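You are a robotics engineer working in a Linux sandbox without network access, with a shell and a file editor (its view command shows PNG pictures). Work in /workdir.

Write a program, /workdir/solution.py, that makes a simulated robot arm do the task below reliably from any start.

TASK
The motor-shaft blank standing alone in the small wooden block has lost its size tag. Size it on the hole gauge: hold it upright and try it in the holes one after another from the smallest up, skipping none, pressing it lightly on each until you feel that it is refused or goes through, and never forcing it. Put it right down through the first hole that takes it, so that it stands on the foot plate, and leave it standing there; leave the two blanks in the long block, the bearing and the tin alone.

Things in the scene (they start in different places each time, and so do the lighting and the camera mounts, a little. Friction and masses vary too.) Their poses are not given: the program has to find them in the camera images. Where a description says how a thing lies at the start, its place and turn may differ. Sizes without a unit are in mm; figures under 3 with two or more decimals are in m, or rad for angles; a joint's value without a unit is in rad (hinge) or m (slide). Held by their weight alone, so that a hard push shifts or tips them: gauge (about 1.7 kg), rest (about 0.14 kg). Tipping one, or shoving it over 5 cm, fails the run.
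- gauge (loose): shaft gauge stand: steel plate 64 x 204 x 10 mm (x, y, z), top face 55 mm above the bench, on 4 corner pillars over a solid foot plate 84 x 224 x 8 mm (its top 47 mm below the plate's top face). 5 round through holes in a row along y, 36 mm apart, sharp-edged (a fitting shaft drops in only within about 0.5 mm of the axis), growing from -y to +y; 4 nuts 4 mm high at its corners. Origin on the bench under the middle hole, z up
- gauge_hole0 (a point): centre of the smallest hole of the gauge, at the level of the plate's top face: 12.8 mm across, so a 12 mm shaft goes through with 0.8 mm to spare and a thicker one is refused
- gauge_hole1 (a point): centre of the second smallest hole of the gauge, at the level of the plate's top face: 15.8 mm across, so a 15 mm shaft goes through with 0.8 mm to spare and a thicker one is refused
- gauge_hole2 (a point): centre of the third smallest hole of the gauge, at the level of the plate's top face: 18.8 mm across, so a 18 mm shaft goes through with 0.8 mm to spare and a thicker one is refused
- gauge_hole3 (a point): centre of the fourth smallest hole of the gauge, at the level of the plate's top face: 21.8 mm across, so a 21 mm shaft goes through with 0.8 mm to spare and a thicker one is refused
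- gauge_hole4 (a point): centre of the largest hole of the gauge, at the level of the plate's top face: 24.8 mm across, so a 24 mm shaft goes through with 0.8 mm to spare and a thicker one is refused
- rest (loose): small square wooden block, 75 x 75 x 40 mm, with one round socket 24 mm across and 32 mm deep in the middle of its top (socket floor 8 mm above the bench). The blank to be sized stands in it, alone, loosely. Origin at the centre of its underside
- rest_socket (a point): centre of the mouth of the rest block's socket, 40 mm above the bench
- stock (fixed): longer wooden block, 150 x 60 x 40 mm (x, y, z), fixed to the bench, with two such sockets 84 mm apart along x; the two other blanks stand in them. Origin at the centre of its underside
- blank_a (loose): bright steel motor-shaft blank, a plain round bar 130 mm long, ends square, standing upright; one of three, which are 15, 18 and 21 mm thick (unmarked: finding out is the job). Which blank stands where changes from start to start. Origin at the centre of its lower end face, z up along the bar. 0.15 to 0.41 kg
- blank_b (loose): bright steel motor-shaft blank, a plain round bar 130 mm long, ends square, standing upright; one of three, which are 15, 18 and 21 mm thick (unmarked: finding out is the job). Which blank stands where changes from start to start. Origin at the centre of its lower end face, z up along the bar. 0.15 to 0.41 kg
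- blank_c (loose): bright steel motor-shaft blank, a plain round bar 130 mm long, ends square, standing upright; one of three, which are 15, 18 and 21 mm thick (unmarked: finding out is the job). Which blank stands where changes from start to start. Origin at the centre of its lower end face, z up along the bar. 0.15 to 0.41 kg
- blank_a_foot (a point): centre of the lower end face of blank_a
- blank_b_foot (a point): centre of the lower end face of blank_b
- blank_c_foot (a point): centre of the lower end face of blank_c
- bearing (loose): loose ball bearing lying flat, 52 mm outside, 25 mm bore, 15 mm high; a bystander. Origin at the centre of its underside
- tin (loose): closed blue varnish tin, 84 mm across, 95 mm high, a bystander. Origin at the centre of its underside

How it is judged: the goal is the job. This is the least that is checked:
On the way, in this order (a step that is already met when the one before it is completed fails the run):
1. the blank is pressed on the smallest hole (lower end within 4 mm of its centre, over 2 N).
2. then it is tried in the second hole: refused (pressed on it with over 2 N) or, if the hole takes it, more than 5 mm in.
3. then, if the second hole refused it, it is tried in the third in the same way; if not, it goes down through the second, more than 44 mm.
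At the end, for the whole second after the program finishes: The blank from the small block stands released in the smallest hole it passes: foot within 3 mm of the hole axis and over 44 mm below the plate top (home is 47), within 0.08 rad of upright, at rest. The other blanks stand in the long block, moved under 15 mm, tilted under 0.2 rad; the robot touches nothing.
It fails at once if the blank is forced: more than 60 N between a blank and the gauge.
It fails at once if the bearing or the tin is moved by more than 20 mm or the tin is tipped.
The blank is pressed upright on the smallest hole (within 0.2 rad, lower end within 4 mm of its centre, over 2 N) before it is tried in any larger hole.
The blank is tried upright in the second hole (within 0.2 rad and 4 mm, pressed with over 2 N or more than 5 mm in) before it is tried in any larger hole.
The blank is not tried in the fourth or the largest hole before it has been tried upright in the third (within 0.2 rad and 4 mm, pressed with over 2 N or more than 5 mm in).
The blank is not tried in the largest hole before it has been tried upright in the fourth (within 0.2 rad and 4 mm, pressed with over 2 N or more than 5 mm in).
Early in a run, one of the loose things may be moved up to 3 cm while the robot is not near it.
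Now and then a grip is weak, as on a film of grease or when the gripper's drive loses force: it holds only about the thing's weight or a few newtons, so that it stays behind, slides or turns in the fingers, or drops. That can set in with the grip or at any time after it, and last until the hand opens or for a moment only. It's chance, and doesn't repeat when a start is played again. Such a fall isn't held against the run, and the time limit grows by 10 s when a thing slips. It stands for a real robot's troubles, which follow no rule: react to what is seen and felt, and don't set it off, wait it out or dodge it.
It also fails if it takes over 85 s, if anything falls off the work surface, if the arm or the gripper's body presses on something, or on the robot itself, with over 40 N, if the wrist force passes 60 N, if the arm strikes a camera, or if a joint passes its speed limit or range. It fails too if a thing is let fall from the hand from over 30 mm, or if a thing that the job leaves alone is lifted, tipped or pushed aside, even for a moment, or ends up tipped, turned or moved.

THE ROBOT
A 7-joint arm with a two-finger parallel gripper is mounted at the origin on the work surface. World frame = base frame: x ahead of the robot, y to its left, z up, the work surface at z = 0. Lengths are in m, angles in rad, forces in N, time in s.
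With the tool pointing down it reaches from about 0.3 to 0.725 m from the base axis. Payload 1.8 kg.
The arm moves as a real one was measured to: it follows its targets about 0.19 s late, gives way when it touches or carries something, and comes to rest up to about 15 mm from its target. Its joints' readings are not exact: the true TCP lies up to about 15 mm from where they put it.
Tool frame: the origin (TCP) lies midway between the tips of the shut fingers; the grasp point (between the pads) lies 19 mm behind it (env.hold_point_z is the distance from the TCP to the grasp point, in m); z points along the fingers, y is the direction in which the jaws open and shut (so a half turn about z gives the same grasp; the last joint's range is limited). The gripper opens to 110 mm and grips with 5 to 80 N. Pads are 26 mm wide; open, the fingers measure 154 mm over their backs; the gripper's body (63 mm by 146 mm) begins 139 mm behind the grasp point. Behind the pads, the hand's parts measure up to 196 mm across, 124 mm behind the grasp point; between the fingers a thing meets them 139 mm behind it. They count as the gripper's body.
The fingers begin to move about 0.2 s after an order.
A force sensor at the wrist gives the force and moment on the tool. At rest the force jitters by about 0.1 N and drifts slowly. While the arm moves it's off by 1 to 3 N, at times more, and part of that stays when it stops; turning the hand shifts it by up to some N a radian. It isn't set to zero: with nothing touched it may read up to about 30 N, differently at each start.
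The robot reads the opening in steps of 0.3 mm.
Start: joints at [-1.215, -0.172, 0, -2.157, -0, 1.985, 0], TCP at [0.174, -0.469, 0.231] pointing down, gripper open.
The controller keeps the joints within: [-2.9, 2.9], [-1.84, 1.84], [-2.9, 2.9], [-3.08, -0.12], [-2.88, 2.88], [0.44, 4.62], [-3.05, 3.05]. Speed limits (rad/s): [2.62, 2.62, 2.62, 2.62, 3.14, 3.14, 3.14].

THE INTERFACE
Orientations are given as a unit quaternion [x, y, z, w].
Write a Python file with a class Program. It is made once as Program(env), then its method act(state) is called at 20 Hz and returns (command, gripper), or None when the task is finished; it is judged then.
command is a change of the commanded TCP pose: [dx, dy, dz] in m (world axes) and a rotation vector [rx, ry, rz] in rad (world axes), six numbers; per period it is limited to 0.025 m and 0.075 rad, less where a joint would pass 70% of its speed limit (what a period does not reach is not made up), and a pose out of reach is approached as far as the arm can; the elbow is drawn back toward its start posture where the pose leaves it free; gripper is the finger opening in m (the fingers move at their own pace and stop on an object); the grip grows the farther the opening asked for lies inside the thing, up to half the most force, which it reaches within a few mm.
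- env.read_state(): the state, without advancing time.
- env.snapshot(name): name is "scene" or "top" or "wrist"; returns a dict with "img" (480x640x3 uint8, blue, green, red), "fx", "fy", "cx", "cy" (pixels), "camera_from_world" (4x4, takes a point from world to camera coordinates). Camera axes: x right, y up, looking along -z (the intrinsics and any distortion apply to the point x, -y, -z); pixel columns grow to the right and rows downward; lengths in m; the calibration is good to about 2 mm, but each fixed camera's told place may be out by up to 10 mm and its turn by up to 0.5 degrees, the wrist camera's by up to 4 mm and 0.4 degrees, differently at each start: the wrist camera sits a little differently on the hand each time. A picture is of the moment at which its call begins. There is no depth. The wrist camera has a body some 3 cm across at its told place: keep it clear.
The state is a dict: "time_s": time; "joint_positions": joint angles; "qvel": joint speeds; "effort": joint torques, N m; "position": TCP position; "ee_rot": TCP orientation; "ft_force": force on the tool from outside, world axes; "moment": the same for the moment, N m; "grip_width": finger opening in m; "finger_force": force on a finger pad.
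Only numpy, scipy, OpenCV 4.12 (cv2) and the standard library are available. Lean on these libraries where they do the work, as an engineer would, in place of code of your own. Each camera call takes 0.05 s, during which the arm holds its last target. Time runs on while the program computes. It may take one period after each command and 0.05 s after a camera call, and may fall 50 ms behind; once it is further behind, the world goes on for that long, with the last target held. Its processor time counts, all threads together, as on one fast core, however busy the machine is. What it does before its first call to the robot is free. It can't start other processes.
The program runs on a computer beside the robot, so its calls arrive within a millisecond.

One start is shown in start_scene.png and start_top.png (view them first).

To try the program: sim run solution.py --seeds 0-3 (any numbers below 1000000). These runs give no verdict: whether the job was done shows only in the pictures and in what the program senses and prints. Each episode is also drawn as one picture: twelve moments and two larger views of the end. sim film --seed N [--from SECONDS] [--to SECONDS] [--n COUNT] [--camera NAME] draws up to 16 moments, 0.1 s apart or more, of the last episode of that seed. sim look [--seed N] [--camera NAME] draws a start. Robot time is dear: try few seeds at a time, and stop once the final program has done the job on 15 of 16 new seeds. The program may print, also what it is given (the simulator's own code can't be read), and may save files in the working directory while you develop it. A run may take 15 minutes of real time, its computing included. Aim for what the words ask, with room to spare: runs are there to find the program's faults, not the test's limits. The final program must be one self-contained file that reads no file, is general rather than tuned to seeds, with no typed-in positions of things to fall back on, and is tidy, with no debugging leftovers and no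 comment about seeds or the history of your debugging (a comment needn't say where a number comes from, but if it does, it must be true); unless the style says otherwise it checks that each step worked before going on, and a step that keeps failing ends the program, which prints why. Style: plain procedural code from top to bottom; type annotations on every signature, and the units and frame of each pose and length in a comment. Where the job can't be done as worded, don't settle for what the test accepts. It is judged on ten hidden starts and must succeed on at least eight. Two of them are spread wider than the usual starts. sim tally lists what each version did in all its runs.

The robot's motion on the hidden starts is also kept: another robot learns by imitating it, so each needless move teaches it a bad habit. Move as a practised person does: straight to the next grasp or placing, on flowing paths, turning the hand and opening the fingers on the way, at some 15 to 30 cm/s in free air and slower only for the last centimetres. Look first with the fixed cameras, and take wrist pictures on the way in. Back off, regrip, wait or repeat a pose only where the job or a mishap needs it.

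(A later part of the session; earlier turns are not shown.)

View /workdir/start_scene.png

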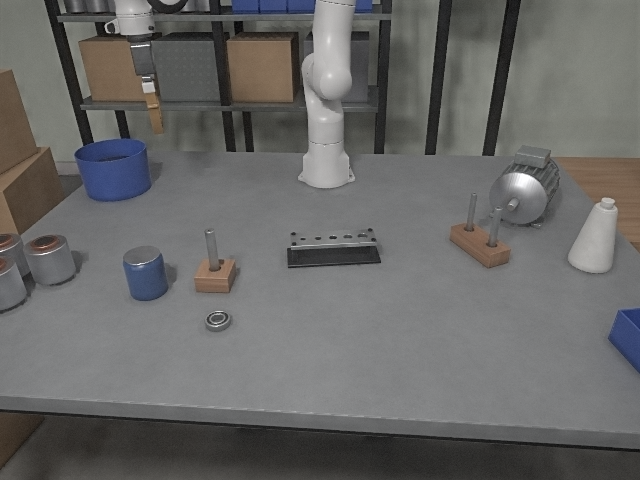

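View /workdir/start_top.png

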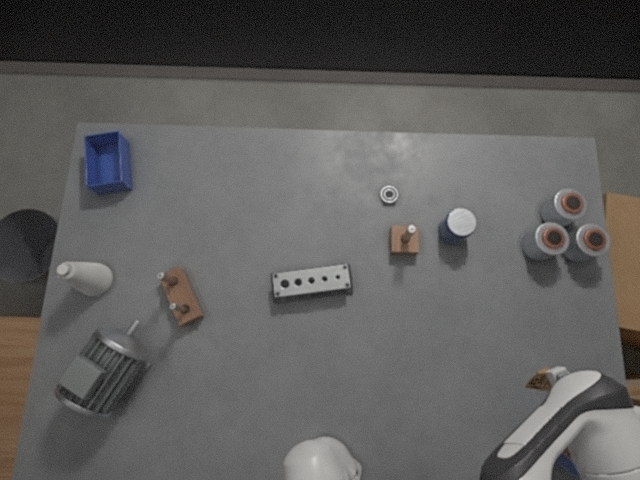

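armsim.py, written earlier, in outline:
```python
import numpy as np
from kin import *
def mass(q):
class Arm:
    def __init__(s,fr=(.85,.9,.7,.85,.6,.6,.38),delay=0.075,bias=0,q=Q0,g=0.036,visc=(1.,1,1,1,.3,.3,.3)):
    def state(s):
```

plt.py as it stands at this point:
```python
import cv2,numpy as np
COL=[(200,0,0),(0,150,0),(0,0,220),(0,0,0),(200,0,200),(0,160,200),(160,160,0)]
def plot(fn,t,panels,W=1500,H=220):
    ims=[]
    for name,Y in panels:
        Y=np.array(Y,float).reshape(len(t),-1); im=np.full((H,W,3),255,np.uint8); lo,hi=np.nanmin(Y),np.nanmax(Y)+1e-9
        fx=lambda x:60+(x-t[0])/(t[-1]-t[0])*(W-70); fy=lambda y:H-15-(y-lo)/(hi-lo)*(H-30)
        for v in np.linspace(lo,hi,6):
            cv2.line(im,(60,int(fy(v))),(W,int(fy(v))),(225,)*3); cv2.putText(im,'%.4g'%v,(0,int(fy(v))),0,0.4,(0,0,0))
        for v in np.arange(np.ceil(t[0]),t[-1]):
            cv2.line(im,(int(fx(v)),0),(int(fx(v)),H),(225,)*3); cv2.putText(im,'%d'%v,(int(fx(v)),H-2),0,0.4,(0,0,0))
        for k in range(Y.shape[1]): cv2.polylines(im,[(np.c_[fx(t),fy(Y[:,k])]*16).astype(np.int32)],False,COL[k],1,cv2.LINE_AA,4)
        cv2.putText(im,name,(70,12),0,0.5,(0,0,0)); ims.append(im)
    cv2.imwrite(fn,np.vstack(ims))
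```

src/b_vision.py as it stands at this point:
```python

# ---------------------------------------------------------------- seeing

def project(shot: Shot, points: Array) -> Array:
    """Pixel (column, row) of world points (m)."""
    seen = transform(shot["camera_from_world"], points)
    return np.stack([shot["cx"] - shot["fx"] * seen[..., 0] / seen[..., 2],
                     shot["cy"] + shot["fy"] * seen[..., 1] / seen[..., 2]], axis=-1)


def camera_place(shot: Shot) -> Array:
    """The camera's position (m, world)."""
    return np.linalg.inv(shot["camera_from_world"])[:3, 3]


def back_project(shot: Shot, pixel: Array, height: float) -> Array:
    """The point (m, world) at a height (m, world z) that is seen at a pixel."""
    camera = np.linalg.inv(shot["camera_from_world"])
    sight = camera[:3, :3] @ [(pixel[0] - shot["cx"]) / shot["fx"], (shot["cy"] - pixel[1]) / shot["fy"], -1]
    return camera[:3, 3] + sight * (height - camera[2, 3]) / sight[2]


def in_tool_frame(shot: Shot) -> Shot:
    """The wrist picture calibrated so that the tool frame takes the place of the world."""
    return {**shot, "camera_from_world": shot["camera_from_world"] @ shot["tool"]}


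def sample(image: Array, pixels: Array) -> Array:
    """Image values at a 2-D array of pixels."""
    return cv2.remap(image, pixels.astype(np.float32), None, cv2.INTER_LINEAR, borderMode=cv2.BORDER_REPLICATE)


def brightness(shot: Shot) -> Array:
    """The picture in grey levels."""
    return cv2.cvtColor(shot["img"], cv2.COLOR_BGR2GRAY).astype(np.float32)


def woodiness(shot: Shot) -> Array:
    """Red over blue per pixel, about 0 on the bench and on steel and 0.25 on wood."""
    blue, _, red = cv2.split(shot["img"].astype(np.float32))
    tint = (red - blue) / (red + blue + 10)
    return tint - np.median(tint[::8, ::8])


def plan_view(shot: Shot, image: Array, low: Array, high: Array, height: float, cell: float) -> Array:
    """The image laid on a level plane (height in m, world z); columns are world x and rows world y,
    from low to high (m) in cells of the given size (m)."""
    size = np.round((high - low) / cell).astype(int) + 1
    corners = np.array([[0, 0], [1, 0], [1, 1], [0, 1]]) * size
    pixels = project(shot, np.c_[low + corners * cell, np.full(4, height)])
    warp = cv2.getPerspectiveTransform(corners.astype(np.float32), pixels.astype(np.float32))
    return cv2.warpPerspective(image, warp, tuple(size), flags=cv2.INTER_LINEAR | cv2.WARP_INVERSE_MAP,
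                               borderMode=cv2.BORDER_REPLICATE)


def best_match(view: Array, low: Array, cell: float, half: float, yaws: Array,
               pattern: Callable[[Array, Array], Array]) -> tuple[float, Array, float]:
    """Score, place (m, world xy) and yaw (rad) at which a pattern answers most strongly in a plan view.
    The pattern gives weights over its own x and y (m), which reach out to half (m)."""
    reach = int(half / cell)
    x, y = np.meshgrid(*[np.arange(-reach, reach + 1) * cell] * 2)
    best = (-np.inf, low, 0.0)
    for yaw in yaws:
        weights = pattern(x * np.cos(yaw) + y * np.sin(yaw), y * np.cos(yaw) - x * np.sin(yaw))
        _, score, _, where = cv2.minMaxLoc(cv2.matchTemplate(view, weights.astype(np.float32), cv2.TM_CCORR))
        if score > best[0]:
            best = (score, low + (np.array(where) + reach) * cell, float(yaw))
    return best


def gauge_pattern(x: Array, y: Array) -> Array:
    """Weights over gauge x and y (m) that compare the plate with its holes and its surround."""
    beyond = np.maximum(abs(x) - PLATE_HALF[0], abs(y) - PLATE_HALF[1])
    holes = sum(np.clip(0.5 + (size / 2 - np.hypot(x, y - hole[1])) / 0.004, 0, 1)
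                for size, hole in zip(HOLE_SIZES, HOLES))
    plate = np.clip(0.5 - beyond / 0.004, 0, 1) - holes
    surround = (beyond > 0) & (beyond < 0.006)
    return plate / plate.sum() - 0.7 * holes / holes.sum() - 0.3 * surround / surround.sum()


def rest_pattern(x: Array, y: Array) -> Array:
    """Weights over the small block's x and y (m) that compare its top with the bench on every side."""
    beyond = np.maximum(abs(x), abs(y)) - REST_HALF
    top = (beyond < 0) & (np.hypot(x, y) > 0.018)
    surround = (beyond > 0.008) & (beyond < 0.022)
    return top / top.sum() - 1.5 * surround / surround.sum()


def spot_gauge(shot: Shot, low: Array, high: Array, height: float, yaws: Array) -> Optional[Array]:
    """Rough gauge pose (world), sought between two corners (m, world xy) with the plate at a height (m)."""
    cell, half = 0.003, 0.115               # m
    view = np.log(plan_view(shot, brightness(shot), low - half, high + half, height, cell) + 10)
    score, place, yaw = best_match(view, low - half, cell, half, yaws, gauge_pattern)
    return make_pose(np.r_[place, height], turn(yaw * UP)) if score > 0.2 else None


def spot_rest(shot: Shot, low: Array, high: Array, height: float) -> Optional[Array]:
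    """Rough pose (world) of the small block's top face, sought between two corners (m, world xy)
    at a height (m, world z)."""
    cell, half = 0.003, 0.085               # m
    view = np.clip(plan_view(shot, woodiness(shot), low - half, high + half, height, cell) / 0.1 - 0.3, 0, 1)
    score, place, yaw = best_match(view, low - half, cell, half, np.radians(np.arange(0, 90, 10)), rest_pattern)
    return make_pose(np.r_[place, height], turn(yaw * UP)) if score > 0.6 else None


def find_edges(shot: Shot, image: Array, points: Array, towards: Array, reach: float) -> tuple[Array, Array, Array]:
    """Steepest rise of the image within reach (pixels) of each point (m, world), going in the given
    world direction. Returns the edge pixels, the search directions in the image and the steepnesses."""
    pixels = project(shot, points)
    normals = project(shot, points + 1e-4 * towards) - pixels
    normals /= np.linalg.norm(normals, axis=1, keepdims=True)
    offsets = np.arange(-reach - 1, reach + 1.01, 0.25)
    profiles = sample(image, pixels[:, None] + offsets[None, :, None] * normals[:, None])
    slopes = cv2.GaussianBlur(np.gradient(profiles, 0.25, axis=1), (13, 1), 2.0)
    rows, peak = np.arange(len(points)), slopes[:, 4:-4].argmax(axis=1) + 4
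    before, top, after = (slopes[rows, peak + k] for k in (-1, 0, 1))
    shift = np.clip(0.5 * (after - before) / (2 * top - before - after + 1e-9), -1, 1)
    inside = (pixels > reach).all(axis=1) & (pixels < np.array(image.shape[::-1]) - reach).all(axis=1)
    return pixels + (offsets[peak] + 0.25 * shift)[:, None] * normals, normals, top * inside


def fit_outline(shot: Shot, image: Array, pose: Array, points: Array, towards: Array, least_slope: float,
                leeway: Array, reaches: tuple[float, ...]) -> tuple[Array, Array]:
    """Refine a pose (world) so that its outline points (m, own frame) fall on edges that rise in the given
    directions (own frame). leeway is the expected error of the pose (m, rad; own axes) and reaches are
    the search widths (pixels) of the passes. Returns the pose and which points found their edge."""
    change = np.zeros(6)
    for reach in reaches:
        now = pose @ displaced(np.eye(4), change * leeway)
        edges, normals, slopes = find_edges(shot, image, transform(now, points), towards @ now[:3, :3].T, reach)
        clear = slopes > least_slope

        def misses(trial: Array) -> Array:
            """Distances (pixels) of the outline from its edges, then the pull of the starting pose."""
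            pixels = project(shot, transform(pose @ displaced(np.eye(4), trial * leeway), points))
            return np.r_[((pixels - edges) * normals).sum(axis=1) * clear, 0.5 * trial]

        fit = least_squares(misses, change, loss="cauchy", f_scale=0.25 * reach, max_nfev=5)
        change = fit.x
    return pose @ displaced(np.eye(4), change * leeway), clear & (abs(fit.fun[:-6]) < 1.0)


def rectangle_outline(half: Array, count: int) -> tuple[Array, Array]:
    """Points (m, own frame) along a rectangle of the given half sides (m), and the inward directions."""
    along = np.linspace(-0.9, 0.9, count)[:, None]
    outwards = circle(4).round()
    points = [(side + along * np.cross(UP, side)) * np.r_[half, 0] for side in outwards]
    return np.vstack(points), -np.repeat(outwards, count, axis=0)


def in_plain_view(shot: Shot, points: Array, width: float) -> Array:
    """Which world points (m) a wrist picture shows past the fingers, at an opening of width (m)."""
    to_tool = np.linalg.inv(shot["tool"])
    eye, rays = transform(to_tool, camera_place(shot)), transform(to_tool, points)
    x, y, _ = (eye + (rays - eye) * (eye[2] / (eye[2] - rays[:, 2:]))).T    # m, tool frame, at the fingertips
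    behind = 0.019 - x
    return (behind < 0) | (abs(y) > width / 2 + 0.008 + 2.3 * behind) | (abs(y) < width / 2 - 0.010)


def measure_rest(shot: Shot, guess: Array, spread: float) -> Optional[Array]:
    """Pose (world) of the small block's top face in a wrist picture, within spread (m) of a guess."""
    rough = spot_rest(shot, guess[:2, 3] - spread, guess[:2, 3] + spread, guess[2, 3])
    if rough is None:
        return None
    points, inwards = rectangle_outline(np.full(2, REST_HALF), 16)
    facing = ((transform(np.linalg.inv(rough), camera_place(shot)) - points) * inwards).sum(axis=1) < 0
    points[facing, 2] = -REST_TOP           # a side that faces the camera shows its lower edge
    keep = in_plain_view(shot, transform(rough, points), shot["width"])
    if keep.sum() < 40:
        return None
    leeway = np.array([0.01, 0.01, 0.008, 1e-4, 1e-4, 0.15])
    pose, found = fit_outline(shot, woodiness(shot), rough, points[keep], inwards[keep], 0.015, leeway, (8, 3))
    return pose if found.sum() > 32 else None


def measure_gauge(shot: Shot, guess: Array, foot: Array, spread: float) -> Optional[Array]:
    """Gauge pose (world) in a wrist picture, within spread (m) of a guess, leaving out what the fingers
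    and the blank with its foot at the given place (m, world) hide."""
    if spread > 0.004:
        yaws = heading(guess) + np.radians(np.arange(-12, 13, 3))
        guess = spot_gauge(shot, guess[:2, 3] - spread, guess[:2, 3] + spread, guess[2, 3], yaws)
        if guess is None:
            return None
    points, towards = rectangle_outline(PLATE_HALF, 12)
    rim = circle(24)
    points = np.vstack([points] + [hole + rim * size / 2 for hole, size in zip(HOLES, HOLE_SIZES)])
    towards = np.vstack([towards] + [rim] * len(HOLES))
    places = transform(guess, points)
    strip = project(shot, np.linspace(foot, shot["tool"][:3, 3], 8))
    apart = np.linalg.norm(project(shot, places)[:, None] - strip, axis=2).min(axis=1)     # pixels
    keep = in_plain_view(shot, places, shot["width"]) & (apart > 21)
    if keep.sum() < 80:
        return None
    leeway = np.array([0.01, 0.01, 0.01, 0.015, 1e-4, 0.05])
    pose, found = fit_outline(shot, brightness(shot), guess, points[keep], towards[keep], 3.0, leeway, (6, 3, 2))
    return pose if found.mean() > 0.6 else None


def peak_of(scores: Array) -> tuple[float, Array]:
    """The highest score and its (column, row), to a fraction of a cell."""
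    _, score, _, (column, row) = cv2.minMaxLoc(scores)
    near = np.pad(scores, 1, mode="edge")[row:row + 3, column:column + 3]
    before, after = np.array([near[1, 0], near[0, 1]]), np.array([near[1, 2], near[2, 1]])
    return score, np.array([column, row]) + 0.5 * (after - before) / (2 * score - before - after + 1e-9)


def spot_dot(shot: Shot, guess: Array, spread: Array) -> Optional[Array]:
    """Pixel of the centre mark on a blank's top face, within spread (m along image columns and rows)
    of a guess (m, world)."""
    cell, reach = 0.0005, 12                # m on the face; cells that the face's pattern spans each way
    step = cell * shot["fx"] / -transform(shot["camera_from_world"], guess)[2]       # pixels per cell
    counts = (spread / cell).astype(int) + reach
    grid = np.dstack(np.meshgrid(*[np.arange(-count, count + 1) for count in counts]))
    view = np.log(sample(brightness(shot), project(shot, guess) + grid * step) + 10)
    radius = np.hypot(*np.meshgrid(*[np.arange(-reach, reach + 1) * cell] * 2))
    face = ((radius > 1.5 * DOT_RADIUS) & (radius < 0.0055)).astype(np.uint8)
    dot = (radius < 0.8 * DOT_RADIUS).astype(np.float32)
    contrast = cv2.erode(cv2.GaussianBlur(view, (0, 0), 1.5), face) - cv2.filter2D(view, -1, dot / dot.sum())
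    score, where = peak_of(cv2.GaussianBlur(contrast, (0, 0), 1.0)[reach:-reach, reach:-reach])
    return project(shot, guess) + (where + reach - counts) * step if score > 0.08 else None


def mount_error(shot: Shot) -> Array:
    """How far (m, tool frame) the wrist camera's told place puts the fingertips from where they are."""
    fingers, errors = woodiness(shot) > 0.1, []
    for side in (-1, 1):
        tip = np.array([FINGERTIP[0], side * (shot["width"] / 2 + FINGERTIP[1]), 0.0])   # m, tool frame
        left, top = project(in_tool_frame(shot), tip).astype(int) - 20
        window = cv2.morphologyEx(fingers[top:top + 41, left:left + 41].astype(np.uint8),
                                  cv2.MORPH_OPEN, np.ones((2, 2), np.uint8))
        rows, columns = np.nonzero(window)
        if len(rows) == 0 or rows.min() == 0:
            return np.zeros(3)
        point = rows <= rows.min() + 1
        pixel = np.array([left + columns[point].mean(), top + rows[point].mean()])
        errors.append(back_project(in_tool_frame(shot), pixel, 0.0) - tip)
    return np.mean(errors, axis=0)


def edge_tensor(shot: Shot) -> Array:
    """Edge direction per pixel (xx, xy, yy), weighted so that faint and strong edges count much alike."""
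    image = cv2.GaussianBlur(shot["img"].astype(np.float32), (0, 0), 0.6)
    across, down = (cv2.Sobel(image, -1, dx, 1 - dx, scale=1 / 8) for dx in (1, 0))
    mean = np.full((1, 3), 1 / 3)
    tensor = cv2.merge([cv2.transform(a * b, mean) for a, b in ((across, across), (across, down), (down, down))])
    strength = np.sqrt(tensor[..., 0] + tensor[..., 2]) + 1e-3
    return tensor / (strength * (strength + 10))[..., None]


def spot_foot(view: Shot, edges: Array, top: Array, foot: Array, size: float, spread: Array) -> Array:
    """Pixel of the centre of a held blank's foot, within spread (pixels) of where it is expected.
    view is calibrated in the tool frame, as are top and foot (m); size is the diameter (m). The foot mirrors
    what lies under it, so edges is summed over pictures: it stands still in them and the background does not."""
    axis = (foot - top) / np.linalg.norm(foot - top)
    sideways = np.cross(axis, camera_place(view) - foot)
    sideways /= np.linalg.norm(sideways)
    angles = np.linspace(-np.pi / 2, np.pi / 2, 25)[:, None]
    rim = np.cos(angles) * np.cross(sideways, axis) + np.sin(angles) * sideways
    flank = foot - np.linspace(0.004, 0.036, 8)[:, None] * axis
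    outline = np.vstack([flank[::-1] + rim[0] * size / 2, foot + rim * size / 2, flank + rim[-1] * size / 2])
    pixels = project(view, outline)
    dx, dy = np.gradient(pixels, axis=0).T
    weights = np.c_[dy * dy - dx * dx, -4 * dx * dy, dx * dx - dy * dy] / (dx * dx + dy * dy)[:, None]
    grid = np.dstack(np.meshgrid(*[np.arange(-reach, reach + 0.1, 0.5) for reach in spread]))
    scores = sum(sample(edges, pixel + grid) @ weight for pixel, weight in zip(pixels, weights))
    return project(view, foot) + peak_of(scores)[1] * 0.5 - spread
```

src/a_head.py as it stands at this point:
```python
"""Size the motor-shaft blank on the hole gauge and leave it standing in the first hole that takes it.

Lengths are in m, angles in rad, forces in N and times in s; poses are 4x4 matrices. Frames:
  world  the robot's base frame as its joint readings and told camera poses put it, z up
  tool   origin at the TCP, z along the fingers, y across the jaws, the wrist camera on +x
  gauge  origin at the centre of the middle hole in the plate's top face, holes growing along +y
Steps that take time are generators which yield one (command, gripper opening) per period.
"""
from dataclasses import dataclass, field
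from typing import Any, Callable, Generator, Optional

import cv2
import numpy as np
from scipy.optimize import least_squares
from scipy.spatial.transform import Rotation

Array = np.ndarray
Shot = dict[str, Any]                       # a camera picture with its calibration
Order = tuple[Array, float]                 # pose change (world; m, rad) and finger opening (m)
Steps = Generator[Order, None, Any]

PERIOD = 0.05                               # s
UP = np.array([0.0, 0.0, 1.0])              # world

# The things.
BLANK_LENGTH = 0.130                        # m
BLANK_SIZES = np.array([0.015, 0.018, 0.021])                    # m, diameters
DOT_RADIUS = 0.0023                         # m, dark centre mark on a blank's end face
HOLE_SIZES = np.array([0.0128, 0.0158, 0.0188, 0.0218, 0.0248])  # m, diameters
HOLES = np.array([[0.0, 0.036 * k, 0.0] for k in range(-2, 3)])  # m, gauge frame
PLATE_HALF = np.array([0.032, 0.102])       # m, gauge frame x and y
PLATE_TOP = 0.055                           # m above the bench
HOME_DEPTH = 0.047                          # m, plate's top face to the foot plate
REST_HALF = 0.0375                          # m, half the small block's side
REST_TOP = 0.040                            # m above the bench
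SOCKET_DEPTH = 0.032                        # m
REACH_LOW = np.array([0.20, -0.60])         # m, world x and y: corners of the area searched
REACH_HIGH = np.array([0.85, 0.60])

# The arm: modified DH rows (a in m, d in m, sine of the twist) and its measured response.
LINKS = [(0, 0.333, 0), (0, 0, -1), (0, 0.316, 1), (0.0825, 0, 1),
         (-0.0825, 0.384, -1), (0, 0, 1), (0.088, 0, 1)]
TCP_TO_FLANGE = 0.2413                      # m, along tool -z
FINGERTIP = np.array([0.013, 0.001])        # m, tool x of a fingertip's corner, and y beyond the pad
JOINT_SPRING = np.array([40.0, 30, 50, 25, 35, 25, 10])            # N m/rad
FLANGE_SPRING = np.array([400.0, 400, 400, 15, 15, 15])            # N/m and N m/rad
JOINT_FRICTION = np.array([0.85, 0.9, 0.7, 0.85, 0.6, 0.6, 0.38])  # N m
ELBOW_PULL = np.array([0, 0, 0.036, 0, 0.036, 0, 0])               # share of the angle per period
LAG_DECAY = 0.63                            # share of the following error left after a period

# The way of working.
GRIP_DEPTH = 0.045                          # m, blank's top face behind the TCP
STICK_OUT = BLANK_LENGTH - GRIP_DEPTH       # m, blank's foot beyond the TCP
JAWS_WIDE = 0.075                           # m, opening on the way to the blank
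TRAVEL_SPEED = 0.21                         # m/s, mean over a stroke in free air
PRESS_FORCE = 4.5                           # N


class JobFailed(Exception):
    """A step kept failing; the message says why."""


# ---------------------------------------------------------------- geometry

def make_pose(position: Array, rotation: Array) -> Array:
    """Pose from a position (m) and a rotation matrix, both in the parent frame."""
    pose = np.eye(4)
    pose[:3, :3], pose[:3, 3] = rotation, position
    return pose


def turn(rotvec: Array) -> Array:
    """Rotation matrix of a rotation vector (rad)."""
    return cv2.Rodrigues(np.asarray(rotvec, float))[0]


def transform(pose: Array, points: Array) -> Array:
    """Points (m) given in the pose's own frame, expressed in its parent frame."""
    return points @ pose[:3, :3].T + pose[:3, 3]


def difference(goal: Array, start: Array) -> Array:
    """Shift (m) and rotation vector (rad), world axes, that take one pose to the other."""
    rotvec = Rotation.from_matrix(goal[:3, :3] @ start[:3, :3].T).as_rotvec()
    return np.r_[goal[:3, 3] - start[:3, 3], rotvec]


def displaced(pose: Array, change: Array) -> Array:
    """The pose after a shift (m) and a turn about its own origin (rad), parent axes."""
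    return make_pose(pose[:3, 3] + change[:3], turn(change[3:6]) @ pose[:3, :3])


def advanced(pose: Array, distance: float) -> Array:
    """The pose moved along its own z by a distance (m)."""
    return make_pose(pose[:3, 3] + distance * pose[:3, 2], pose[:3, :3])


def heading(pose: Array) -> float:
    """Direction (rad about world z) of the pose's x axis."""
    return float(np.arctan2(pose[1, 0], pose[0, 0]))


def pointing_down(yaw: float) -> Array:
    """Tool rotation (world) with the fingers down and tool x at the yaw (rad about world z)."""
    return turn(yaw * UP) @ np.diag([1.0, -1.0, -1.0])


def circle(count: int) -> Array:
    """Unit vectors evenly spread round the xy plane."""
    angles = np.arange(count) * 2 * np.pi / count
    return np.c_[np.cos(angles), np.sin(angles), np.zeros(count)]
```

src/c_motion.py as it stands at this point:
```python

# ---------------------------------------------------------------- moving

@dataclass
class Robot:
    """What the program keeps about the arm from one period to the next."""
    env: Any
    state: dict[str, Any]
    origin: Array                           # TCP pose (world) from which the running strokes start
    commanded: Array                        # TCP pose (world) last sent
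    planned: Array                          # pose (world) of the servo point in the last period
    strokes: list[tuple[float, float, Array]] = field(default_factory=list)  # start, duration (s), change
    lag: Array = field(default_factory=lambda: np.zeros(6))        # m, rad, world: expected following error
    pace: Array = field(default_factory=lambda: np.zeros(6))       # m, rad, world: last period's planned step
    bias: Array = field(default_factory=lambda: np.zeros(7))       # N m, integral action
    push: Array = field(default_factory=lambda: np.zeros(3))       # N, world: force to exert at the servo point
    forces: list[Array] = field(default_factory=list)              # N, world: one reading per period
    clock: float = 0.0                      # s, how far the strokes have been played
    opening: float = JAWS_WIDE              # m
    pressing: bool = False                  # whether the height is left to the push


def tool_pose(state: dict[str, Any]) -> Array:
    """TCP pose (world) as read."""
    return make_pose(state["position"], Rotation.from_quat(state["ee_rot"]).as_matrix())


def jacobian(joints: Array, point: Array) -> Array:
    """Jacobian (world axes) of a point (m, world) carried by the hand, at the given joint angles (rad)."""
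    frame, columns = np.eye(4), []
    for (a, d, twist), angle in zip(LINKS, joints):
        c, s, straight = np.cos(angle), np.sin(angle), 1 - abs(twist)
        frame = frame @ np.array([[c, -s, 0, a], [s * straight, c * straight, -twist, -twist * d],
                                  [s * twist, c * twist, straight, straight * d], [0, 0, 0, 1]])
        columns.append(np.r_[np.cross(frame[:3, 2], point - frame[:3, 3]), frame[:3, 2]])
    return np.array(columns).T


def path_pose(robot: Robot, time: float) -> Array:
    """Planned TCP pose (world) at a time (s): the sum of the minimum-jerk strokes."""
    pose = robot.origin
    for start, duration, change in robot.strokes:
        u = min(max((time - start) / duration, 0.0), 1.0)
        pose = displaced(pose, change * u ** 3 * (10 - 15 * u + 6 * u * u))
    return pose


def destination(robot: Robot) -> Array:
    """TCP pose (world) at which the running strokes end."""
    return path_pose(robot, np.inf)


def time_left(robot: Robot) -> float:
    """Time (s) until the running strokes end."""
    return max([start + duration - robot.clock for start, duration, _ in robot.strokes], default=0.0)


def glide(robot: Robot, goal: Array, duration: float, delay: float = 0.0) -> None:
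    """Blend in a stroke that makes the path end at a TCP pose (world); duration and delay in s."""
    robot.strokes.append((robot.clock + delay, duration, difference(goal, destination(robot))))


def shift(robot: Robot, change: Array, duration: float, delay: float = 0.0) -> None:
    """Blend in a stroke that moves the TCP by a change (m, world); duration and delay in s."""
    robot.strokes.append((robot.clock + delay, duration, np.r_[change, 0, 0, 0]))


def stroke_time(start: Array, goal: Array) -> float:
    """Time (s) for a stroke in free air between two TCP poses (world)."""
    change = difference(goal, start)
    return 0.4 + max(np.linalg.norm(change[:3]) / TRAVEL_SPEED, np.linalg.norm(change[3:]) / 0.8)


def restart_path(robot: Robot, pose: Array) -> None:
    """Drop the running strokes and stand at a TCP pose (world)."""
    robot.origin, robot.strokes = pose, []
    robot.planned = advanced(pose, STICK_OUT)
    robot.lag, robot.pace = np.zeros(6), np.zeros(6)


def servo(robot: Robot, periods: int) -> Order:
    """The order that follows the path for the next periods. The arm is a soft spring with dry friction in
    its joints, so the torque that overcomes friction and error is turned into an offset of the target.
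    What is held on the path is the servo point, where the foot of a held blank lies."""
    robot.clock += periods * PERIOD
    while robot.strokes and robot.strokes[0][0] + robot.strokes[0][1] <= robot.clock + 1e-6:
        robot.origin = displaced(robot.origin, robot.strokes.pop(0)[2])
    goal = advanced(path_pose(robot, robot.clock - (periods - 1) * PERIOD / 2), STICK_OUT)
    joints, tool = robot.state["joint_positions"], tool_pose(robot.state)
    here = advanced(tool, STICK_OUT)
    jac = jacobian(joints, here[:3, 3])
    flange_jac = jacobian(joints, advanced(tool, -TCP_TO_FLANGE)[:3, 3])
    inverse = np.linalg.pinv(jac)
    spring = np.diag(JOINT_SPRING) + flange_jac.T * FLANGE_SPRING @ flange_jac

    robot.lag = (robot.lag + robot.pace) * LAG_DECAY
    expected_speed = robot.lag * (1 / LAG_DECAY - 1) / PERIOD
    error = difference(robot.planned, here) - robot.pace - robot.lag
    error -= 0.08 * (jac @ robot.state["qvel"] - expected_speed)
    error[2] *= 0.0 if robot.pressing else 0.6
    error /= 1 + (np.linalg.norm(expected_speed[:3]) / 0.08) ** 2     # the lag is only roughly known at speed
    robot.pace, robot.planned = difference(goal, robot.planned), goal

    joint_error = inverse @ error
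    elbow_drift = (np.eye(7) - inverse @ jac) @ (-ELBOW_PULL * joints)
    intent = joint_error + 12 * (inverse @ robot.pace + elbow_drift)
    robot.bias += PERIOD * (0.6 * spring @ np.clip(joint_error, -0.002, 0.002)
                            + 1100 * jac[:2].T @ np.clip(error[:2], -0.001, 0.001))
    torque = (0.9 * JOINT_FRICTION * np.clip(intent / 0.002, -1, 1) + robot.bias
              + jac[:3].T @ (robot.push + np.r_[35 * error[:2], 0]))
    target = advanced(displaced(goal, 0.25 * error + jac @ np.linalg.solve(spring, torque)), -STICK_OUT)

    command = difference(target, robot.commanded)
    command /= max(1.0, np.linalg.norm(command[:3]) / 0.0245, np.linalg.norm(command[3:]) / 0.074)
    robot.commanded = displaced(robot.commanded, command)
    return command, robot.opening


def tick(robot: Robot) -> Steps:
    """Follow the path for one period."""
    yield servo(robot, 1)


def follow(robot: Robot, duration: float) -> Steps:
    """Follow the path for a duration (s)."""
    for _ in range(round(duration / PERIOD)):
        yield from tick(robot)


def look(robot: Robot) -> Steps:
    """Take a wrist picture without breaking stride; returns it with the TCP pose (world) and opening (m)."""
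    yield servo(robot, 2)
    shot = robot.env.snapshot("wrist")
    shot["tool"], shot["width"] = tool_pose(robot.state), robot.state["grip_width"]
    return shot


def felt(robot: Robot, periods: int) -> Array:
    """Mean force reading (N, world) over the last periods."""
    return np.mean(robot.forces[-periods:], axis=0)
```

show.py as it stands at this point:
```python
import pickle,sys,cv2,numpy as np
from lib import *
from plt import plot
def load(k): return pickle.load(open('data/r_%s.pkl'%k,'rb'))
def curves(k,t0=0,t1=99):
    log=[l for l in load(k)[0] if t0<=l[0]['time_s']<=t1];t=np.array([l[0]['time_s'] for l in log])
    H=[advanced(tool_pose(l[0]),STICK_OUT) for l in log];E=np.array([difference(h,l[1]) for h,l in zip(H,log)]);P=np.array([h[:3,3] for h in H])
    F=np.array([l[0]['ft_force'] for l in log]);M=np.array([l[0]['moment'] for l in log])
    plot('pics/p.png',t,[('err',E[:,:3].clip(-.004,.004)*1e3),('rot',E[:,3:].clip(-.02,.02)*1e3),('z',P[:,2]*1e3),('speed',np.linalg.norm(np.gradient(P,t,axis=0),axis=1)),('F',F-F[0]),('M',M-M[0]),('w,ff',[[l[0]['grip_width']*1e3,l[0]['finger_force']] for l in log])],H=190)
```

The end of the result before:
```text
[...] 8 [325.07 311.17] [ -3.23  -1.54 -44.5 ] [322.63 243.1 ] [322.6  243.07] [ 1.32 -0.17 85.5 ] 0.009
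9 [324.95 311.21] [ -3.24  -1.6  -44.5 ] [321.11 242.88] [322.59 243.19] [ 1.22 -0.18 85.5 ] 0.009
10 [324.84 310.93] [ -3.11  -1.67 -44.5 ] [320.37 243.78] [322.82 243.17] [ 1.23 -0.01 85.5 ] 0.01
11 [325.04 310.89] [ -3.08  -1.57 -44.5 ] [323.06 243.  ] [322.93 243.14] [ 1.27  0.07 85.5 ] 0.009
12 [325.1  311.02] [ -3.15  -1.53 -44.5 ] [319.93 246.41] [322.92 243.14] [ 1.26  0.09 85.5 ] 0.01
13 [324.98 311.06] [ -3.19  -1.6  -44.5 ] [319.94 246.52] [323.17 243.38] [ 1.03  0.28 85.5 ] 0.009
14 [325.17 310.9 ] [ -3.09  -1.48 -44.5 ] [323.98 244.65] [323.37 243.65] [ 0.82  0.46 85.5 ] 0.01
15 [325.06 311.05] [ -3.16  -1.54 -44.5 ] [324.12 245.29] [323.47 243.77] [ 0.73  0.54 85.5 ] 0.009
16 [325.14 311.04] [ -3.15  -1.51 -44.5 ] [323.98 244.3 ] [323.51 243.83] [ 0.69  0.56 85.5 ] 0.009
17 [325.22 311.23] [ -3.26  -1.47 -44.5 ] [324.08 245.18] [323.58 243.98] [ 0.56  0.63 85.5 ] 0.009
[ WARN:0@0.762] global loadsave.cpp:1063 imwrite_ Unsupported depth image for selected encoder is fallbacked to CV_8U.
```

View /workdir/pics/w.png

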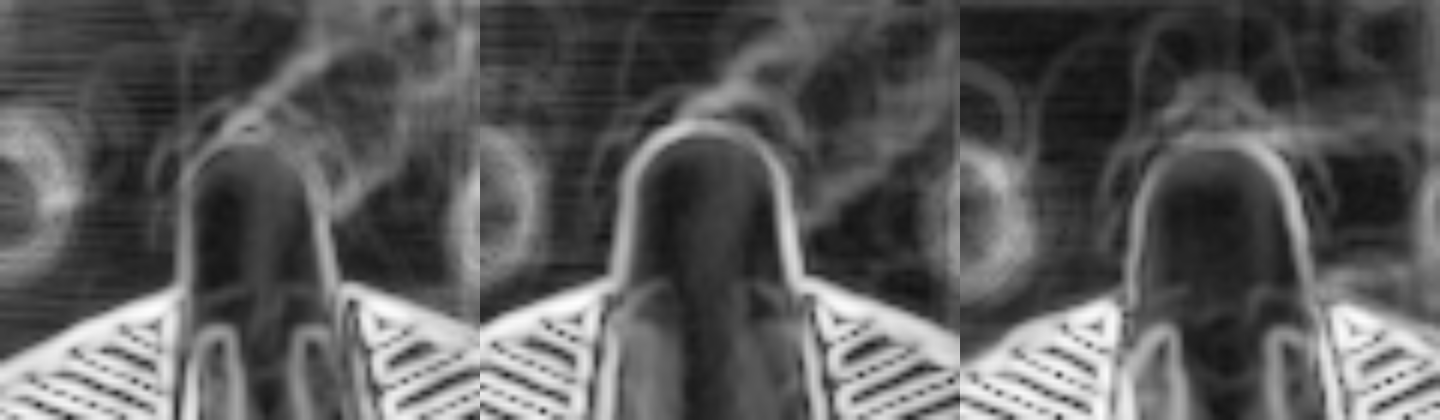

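```bash
cd /workdir; python3 - <<'E'
s=open('src/b_vision.py').read()
s=s.replace('''fingers, errors = woodiness(shot) > 0.1, []''','''fingers, errors = cv2.GaussianBlur(woodiness(shot), (0, 0), 0.7) > 0.08, []''')
s=s.replace('''        window = cv2.morphologyEx(fingers[top:top + 41, left:left + 41].astype(np.uint8),
                                  cv2.MORPH_OPEN, np.ones((2, 2), np.uint8))
        rows, columns = np.nonzero(window)
''','''        rows, columns = np.nonzero(fingers[top:top + 41, left:left + 41])
''')
s=s.replace("(strength + 10)","(strength + 20)")
s+='''
def tin_in_the_way(shot: Shot, start: Array, end: Array) -> bool:
    """Whether a fixed camera shows the blue tin close to the line between two places (m, world)."""
    blue, _, red = cv2.split(shot["img"].astype(np.float32))
    cell = 0.005                            # m
    view = plan_view(shot, (blue - red) / (blue + red + 10), REACH_LOW, REACH_HIGH, 0.04, cell)
    way = np.zeros(view.shape, np.uint8)
    ends = [tuple(((place[:2] - REACH_LOW) / cell).astype(int)) for place in (start, end)]
    cv2.line(way, ends[0], ends[1], 1, round(0.11 / cell))
    return np.count_nonzero(view[way > 0] > 0.2) > 5

'''
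open('src/b_vision.py','w').write(s)
s=open('src/a_head.py').read()
s=s.replace("[0.013, 0.001])  ","[0.0118, 0.001]) ").replace("LAG_DECAY = 0.63                            # share of the following error left after a period","ARM_LAG = 0.2                               # s").replace("JAWS_WIDE = 0.075","JAWS_WIDE = 0.065")
open('src/a_head.py','w').write(s)
s=open('src/c_motion.py').read()
a=s.index('@dataclass');b=s.index('def tool_pose')
s=s[:a]+'''@dataclass
class Robot:
    """What the program keeps about the arm from one period to the next."""
    env: Any
    state: dict[str, Any]
    origin: Array                           # TCP pose (world) from which the running strokes start
    commanded: Array                        # TCP pose (world) last sent
    camera_from_tool: Array                 # the wrist camera's mount as told
    mount_error: Array                      # m, tool frame: what that mount is out by
    strokes: list[tuple[float, float, Array]] = field(default_factory=list)  # start, duration (s), change
    bias: Array = field(default_factory=lambda: np.zeros(7))       # N m, integral action
    forces: list[Array] = field(default_factory=list)              # N, world: one reading per period
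    clock: float = 0.0                      # s, how far the strokes have been played
    opening: float = JAWS_WIDE              # m
    payload: float = 0.0                    # N, weight in the hand
    push: float = 0.0                       # N, downward; while there is one, the height is left to it
    guided: bool = False                    # whether a hole decides where the blank is sideways


'''+s[b:]
a=s.index('def restart_path');b=s.index('def tick')
s=s[:a]+'''def halt(robot: Robot, pose: Array) -> None:
    """Drop the running strokes and stand at a TCP pose (world)."""
    robot.origin, robot.strokes = pose, []


def halt_descent(robot: Robot) -> None:
    """Keep to the place the path leads to, but at the present height."""
    pose = destination(robot).copy()
    pose[2, 3] = robot.state["position"][2]
    halt(robot, pose)


def servo(robot: Robot, periods: int) -> Order:
    """The order that follows the path for the next periods. The arm is a soft spring with dry friction in
    its joints, so the torque that overcomes friction and error is turned into an offset of the target.
    What is held on the path is the servo point, where the foot of a held blank lies."""
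    while robot.strokes and robot.strokes[0][0] + robot.strokes[0][1] < robot.clock - 2 * ARM_LAG:
        robot.origin = displaced(robot.origin, robot.strokes.pop(0)[2])
    middle = robot.clock + (periods + 1) * PERIOD / 2
    goal, before, due, due_next = (advanced(path_pose(robot, time), STICK_OUT) for time in (
        middle, middle - PERIOD, robot.clock + PERIOD - ARM_LAG, robot.clock + 2 * PERIOD - ARM_LAG))
    robot.clock += periods * PERIOD

    joints, tool = robot.state["joint_positions"], tool_pose(robot.state)
    here = advanced(tool, STICK_OUT)
    jac = jacobian(joints, here[:3, 3])
    flange_jac = jacobian(joints, advanced(tool, -TCP_TO_FLANGE)[:3, 3])
    inverse = np.linalg.pinv(jac)
    spring = np.diag(JOINT_SPRING) + flange_jac.T * FLANGE_SPRING @ flange_jac

    due_speed = difference(due_next, due) / PERIOD
    error = difference(due, here) + 0.08 * (due_speed - jac @ robot.state["qvel"])
    error[2] *= 0.0 if robot.push else 0.6
    error[:2] *= 0.3 if robot.guided else 1.0
    calm = 1 / (1 + (np.linalg.norm(due_speed[:3]) / 0.08) ** 2)      # at speed the lag is only roughly known
    joint_error = inverse @ error * calm
    elbow_drift = (np.eye(7) - inverse @ jac) @ (-ELBOW_PULL * joints)
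    intent = joint_error + 12 * (inverse @ difference(goal, before) + elbow_drift)
    if not robot.guided:
        robot.bias += PERIOD * calm * (0.5 * spring @ np.clip(joint_error, -0.002, 0.002)
                                       + jac[:3].T @ ([1100, 1100, 700] * np.clip(error[:3], -0.001, 0.001)))
    force = np.r_[35 * calm * error[:2], robot.payload - robot.push]  # N, world, at the servo point
    torque = 0.9 * JOINT_FRICTION * np.clip(intent / 0.002, -1, 1) + robot.bias + jac[:3].T @ force
    target = displaced(goal, 0.25 * calm * error + jac @ np.linalg.solve(spring, torque))

    command = difference(advanced(target, -STICK_OUT), robot.commanded)
    command /= max(1.0, np.linalg.norm(command[:3]) / 0.0245, np.linalg.norm(command[3:]) / 0.074)
    robot.commanded = displaced(robot.commanded, command)
    return command, robot.opening


'''+s[b:]
a=s.index('def look');b=s.index('def felt')
s=s[:a]+'''def look(robot: Robot) -> Steps:
    """Take a wrist picture without breaking stride. Returns it with its calibration corrected for the mount
    error, and with the TCP pose (world) and the finger opening (m) of that moment."""
    yield servo(robot, 2)
    shot = robot.env.snapshot("wrist")
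    shot["tool"] = np.linalg.inv(shot["camera_from_world"]) @ robot.camera_from_tool
    shot["width"] = robot.state["grip_width"]
    mount = robot.camera_from_tool @ make_pose(robot.mount_error, np.eye(3))
    shot["camera_from_world"] = mount @ np.linalg.inv(shot["tool"])
    robot.state = robot.env.read_state()
    return shot


def felt(robot: Robot, periods: int) -> float:
    """Median upward force reading (N, world z) over the last periods."""
    return float(np.median([force[2] for force in robot.forces[-periods:]]))

'''
open('src/c_motion.py','w').write(s)
E
cat src/{a_head,b_vision,c_motion}.py > lib.py
cat > ctl2.py <<'E'
import numpy as np,sys,types
from armsim import Arm,fk,Q0
FR=np.array([.85,.9,.7,.85,.6,.6,.38])
def mod(reps):
    s=open('lib.py').read()
    for a,b in reps: assert a in s,a; s=s.replace(a,b)
    m=types.ModuleType('m');sys.modules['m']=m;exec(s,m.__dict__);return m
def trial(m,seed):
    r=np.random.default_rng(seed);np.random.seed(seed)
    q=np.array([-.8,r.uniform(-.3,.4),0.15,0,0,0,0]);q[3]=-2.3+q[1]*.9;q[5]=q[1]-q[3];q[4]=-q[2]*q[1]
    a=Arm(fr=FR*r.uniform(.8,1.2,7),delay=.09,q=q);a.load=r.uniform(-1.5,1.5)
    T=fk(q)[0];R=m.Robot(None,a.state(),T,T,None,None);log=[];sc=[];zs=[]
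    def run(T):
        for i in range(round(T*20)):
            R.state=a.state();c=m.servo(R,1)[0];a.step(c);log.append(np.r_[m.difference(m.advanced(fk(a.q)[0],.085),m.advanced(m.path_pose(R,R.clock-.15),.085)),c])
    m.shift(R,np.array([0,0,.08]),.9);m.shift(R,np.array([.1,.25,0]),1.7,.6);m.shift(R,np.array([0,0,-.025]),.9,2.);run(3.2);zs.append(log[-1][2]);f=np.hypot(*log[-1][:2])
    for k in range(2):
        m.shift(R,np.array([0,0,.007]),.4);y=r.uniform(-.35,.35);m.shift(R,np.array([-.036*np.sin(y),.036*np.cos(y),0]),.8,.15);m.shift(R,np.array([0,0,-.004]),.5,.7);run(1.3);zs.append(log[-1][2])
        m.shift(R,np.r_[r.normal(0,.0004,2),0],.3)
        for i in range(14): m.shift(R,np.array([0,0,-.0003]),.1);run(.05)
        sc+=[np.hypot(*l[:2]) for l in log[-5:]]
    return np.array(log),np.sqrt(np.mean(np.square(sc)))*1e3,np.abs(zs).max()*1e3,f*1e3
def score(reps):
    m=mod(reps);o=np.array([trial(m,s)[1:] for s in range(16)]);return o.mean(0).round(2),o.max(0).round(2)
if __name__=='__main__':
    from multiprocessing import Pool
    V=[[]]+[[(a,b)] for a,bs in [("ARM_LAG = 0.2 ",["ARM_LAG = 0.17 ","ARM_LAG = 0.185 ","ARM_LAG = 0.215 ","ARM_LAG = 0.23 "]),("1100, 1100, 700",["600, 600, 700","1600, 1600, 700","1100, 1100, 1400","1100,1100,300"]),("0.25 * calm",["0.1*calm","0.5*calm"]),("35 * calm",["0*calm","100*calm"]),("intent / 0.002",["intent/0.001","intent/0.004"]),("0.9 * JOINT",["1.0*JOINT","0.8*JOINT"]),("0.08 * (due",["0.04*(due","0.12*(due"]),("/ 0.08) ** 2",["/0.03)**2","/0.2)**2"]),("+ 12 * (",["+6*(","+24*("]),("else 0.6",["else 1.0"])] for b in bs]
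    with Pool(4) as p:
        for v,s in zip(V,p.map(score,V)):print(v,*s)
    from plt import plot
    m=mod([]);L=[trial(m,s)[0] for s in range(20,25)];t=np.arange(len(L[0]))*.05
    plot('pics/p.png',t,[('e',l[:,:3].clip(-.004,.004)*1e3) for l in L]+[('c',L[0][:,6:9]*1e3),('rot',L[0][:,3:6]*1e3)],H=180)
E
OMP_NUM_THREADS=1 OPENBLAS_NUM_THREADS=1 python3 ctl2.py
```

View /workdir/pics/p.png

```text
[] [0.32 1.05 0.4 ] [0.48 1.94 0.79]
[('ARM_LAG = 0.2 ', 'ARM_LAG = 0.17 ')] [0.32 1.11 0.37] [0.51 2.1  0.72]
[('ARM_LAG = 0.2 ', 'ARM_LAG = 0.185 ')] [0.32 1.08 0.38] [0.49 2.03 0.75]
[('ARM_LAG = 0.2 ', 'ARM_LAG = 0.215 ')] [0.32 0.98 0.38] [0.49 1.78 0.89]
[('ARM_LAG = 0.2 ', 'ARM_LAG = 0.23 ')] [0.32 0.92 0.38] [0.5  1.56 1.06]
[('1100, 1100, 700', '600, 600, 700')] [0.33 1.09 0.45] [0.58 1.98 0.92]
[('1100, 1100, 700', '1600, 1600, 700')] [0.39 1.02 0.41] [0.63 1.9  0.8 ]
[('1100, 1100, 700', '1100, 1100, 1400')] [0.34 0.99 0.38] [0.53 1.8  0.7 ]
[('1100, 1100, 700', '1100,1100,300')] [0.31 1.13 0.39] [0.46 2.01 0.84]
[('0.25 * calm', '0.1*calm')] [0.33 1.12 0.43] [0.56 2.03 0.83]
[('0.25 * calm', '0.5*calm')] [0.35 0.92 0.39] [0.49 1.69 0.83]
[('35 * calm', '0*calm')] [0.33 1.03 0.4 ] [0.52 1.93 0.81]
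[('35 * calm', '100*calm')] [0.31 1.09 0.38] [0.47 1.94 0.91]
[('intent / 0.002', 'intent/0.001')] [0.3  1.   0.26] [0.49 1.83 0.58]
[('intent / 0.002', 'intent/0.004')] [0.34 1.14 0.66] [0.51 1.96 1.16]
[('0.9 * JOINT', '1.0*JOINT')] [0.3  0.94 0.36] [0.47 1.98 0.87]
[('0.9 * JOINT', '0.8*JOINT')] [0.38 1.   0.38] [0.77 1.9  1.  ]
[('0.08 * (due', '0.04*(due')] [0.39 1.12 0.45] [0.61 2.05 0.83]
[('0.08 * (due', '0.12*(due')] [0.29 0.99 0.26] [0.4  1.77 0.56]
[('/ 0.08) ** 2', '/0.03)**2')] [0.31 1.09 0.38] [0.46 1.99 0.97]
[('/ 0.08) ** 2', '/0.2)**2')] [0.32 0.99 0.37] [0.5  1.77 0.7 ]
[('+ 12 * (', '+6*(')] [0.31 1.06 0.39] [0.43 1.81 0.83]
[('+ 12 * (', '+24*(')] [0.32 1.06 0.37] [0.52 2.12 0.84]
[('else 0.6', 'else 1.0')] [0.33 0.74 0.39] [0.51 1.67 0.97]
```

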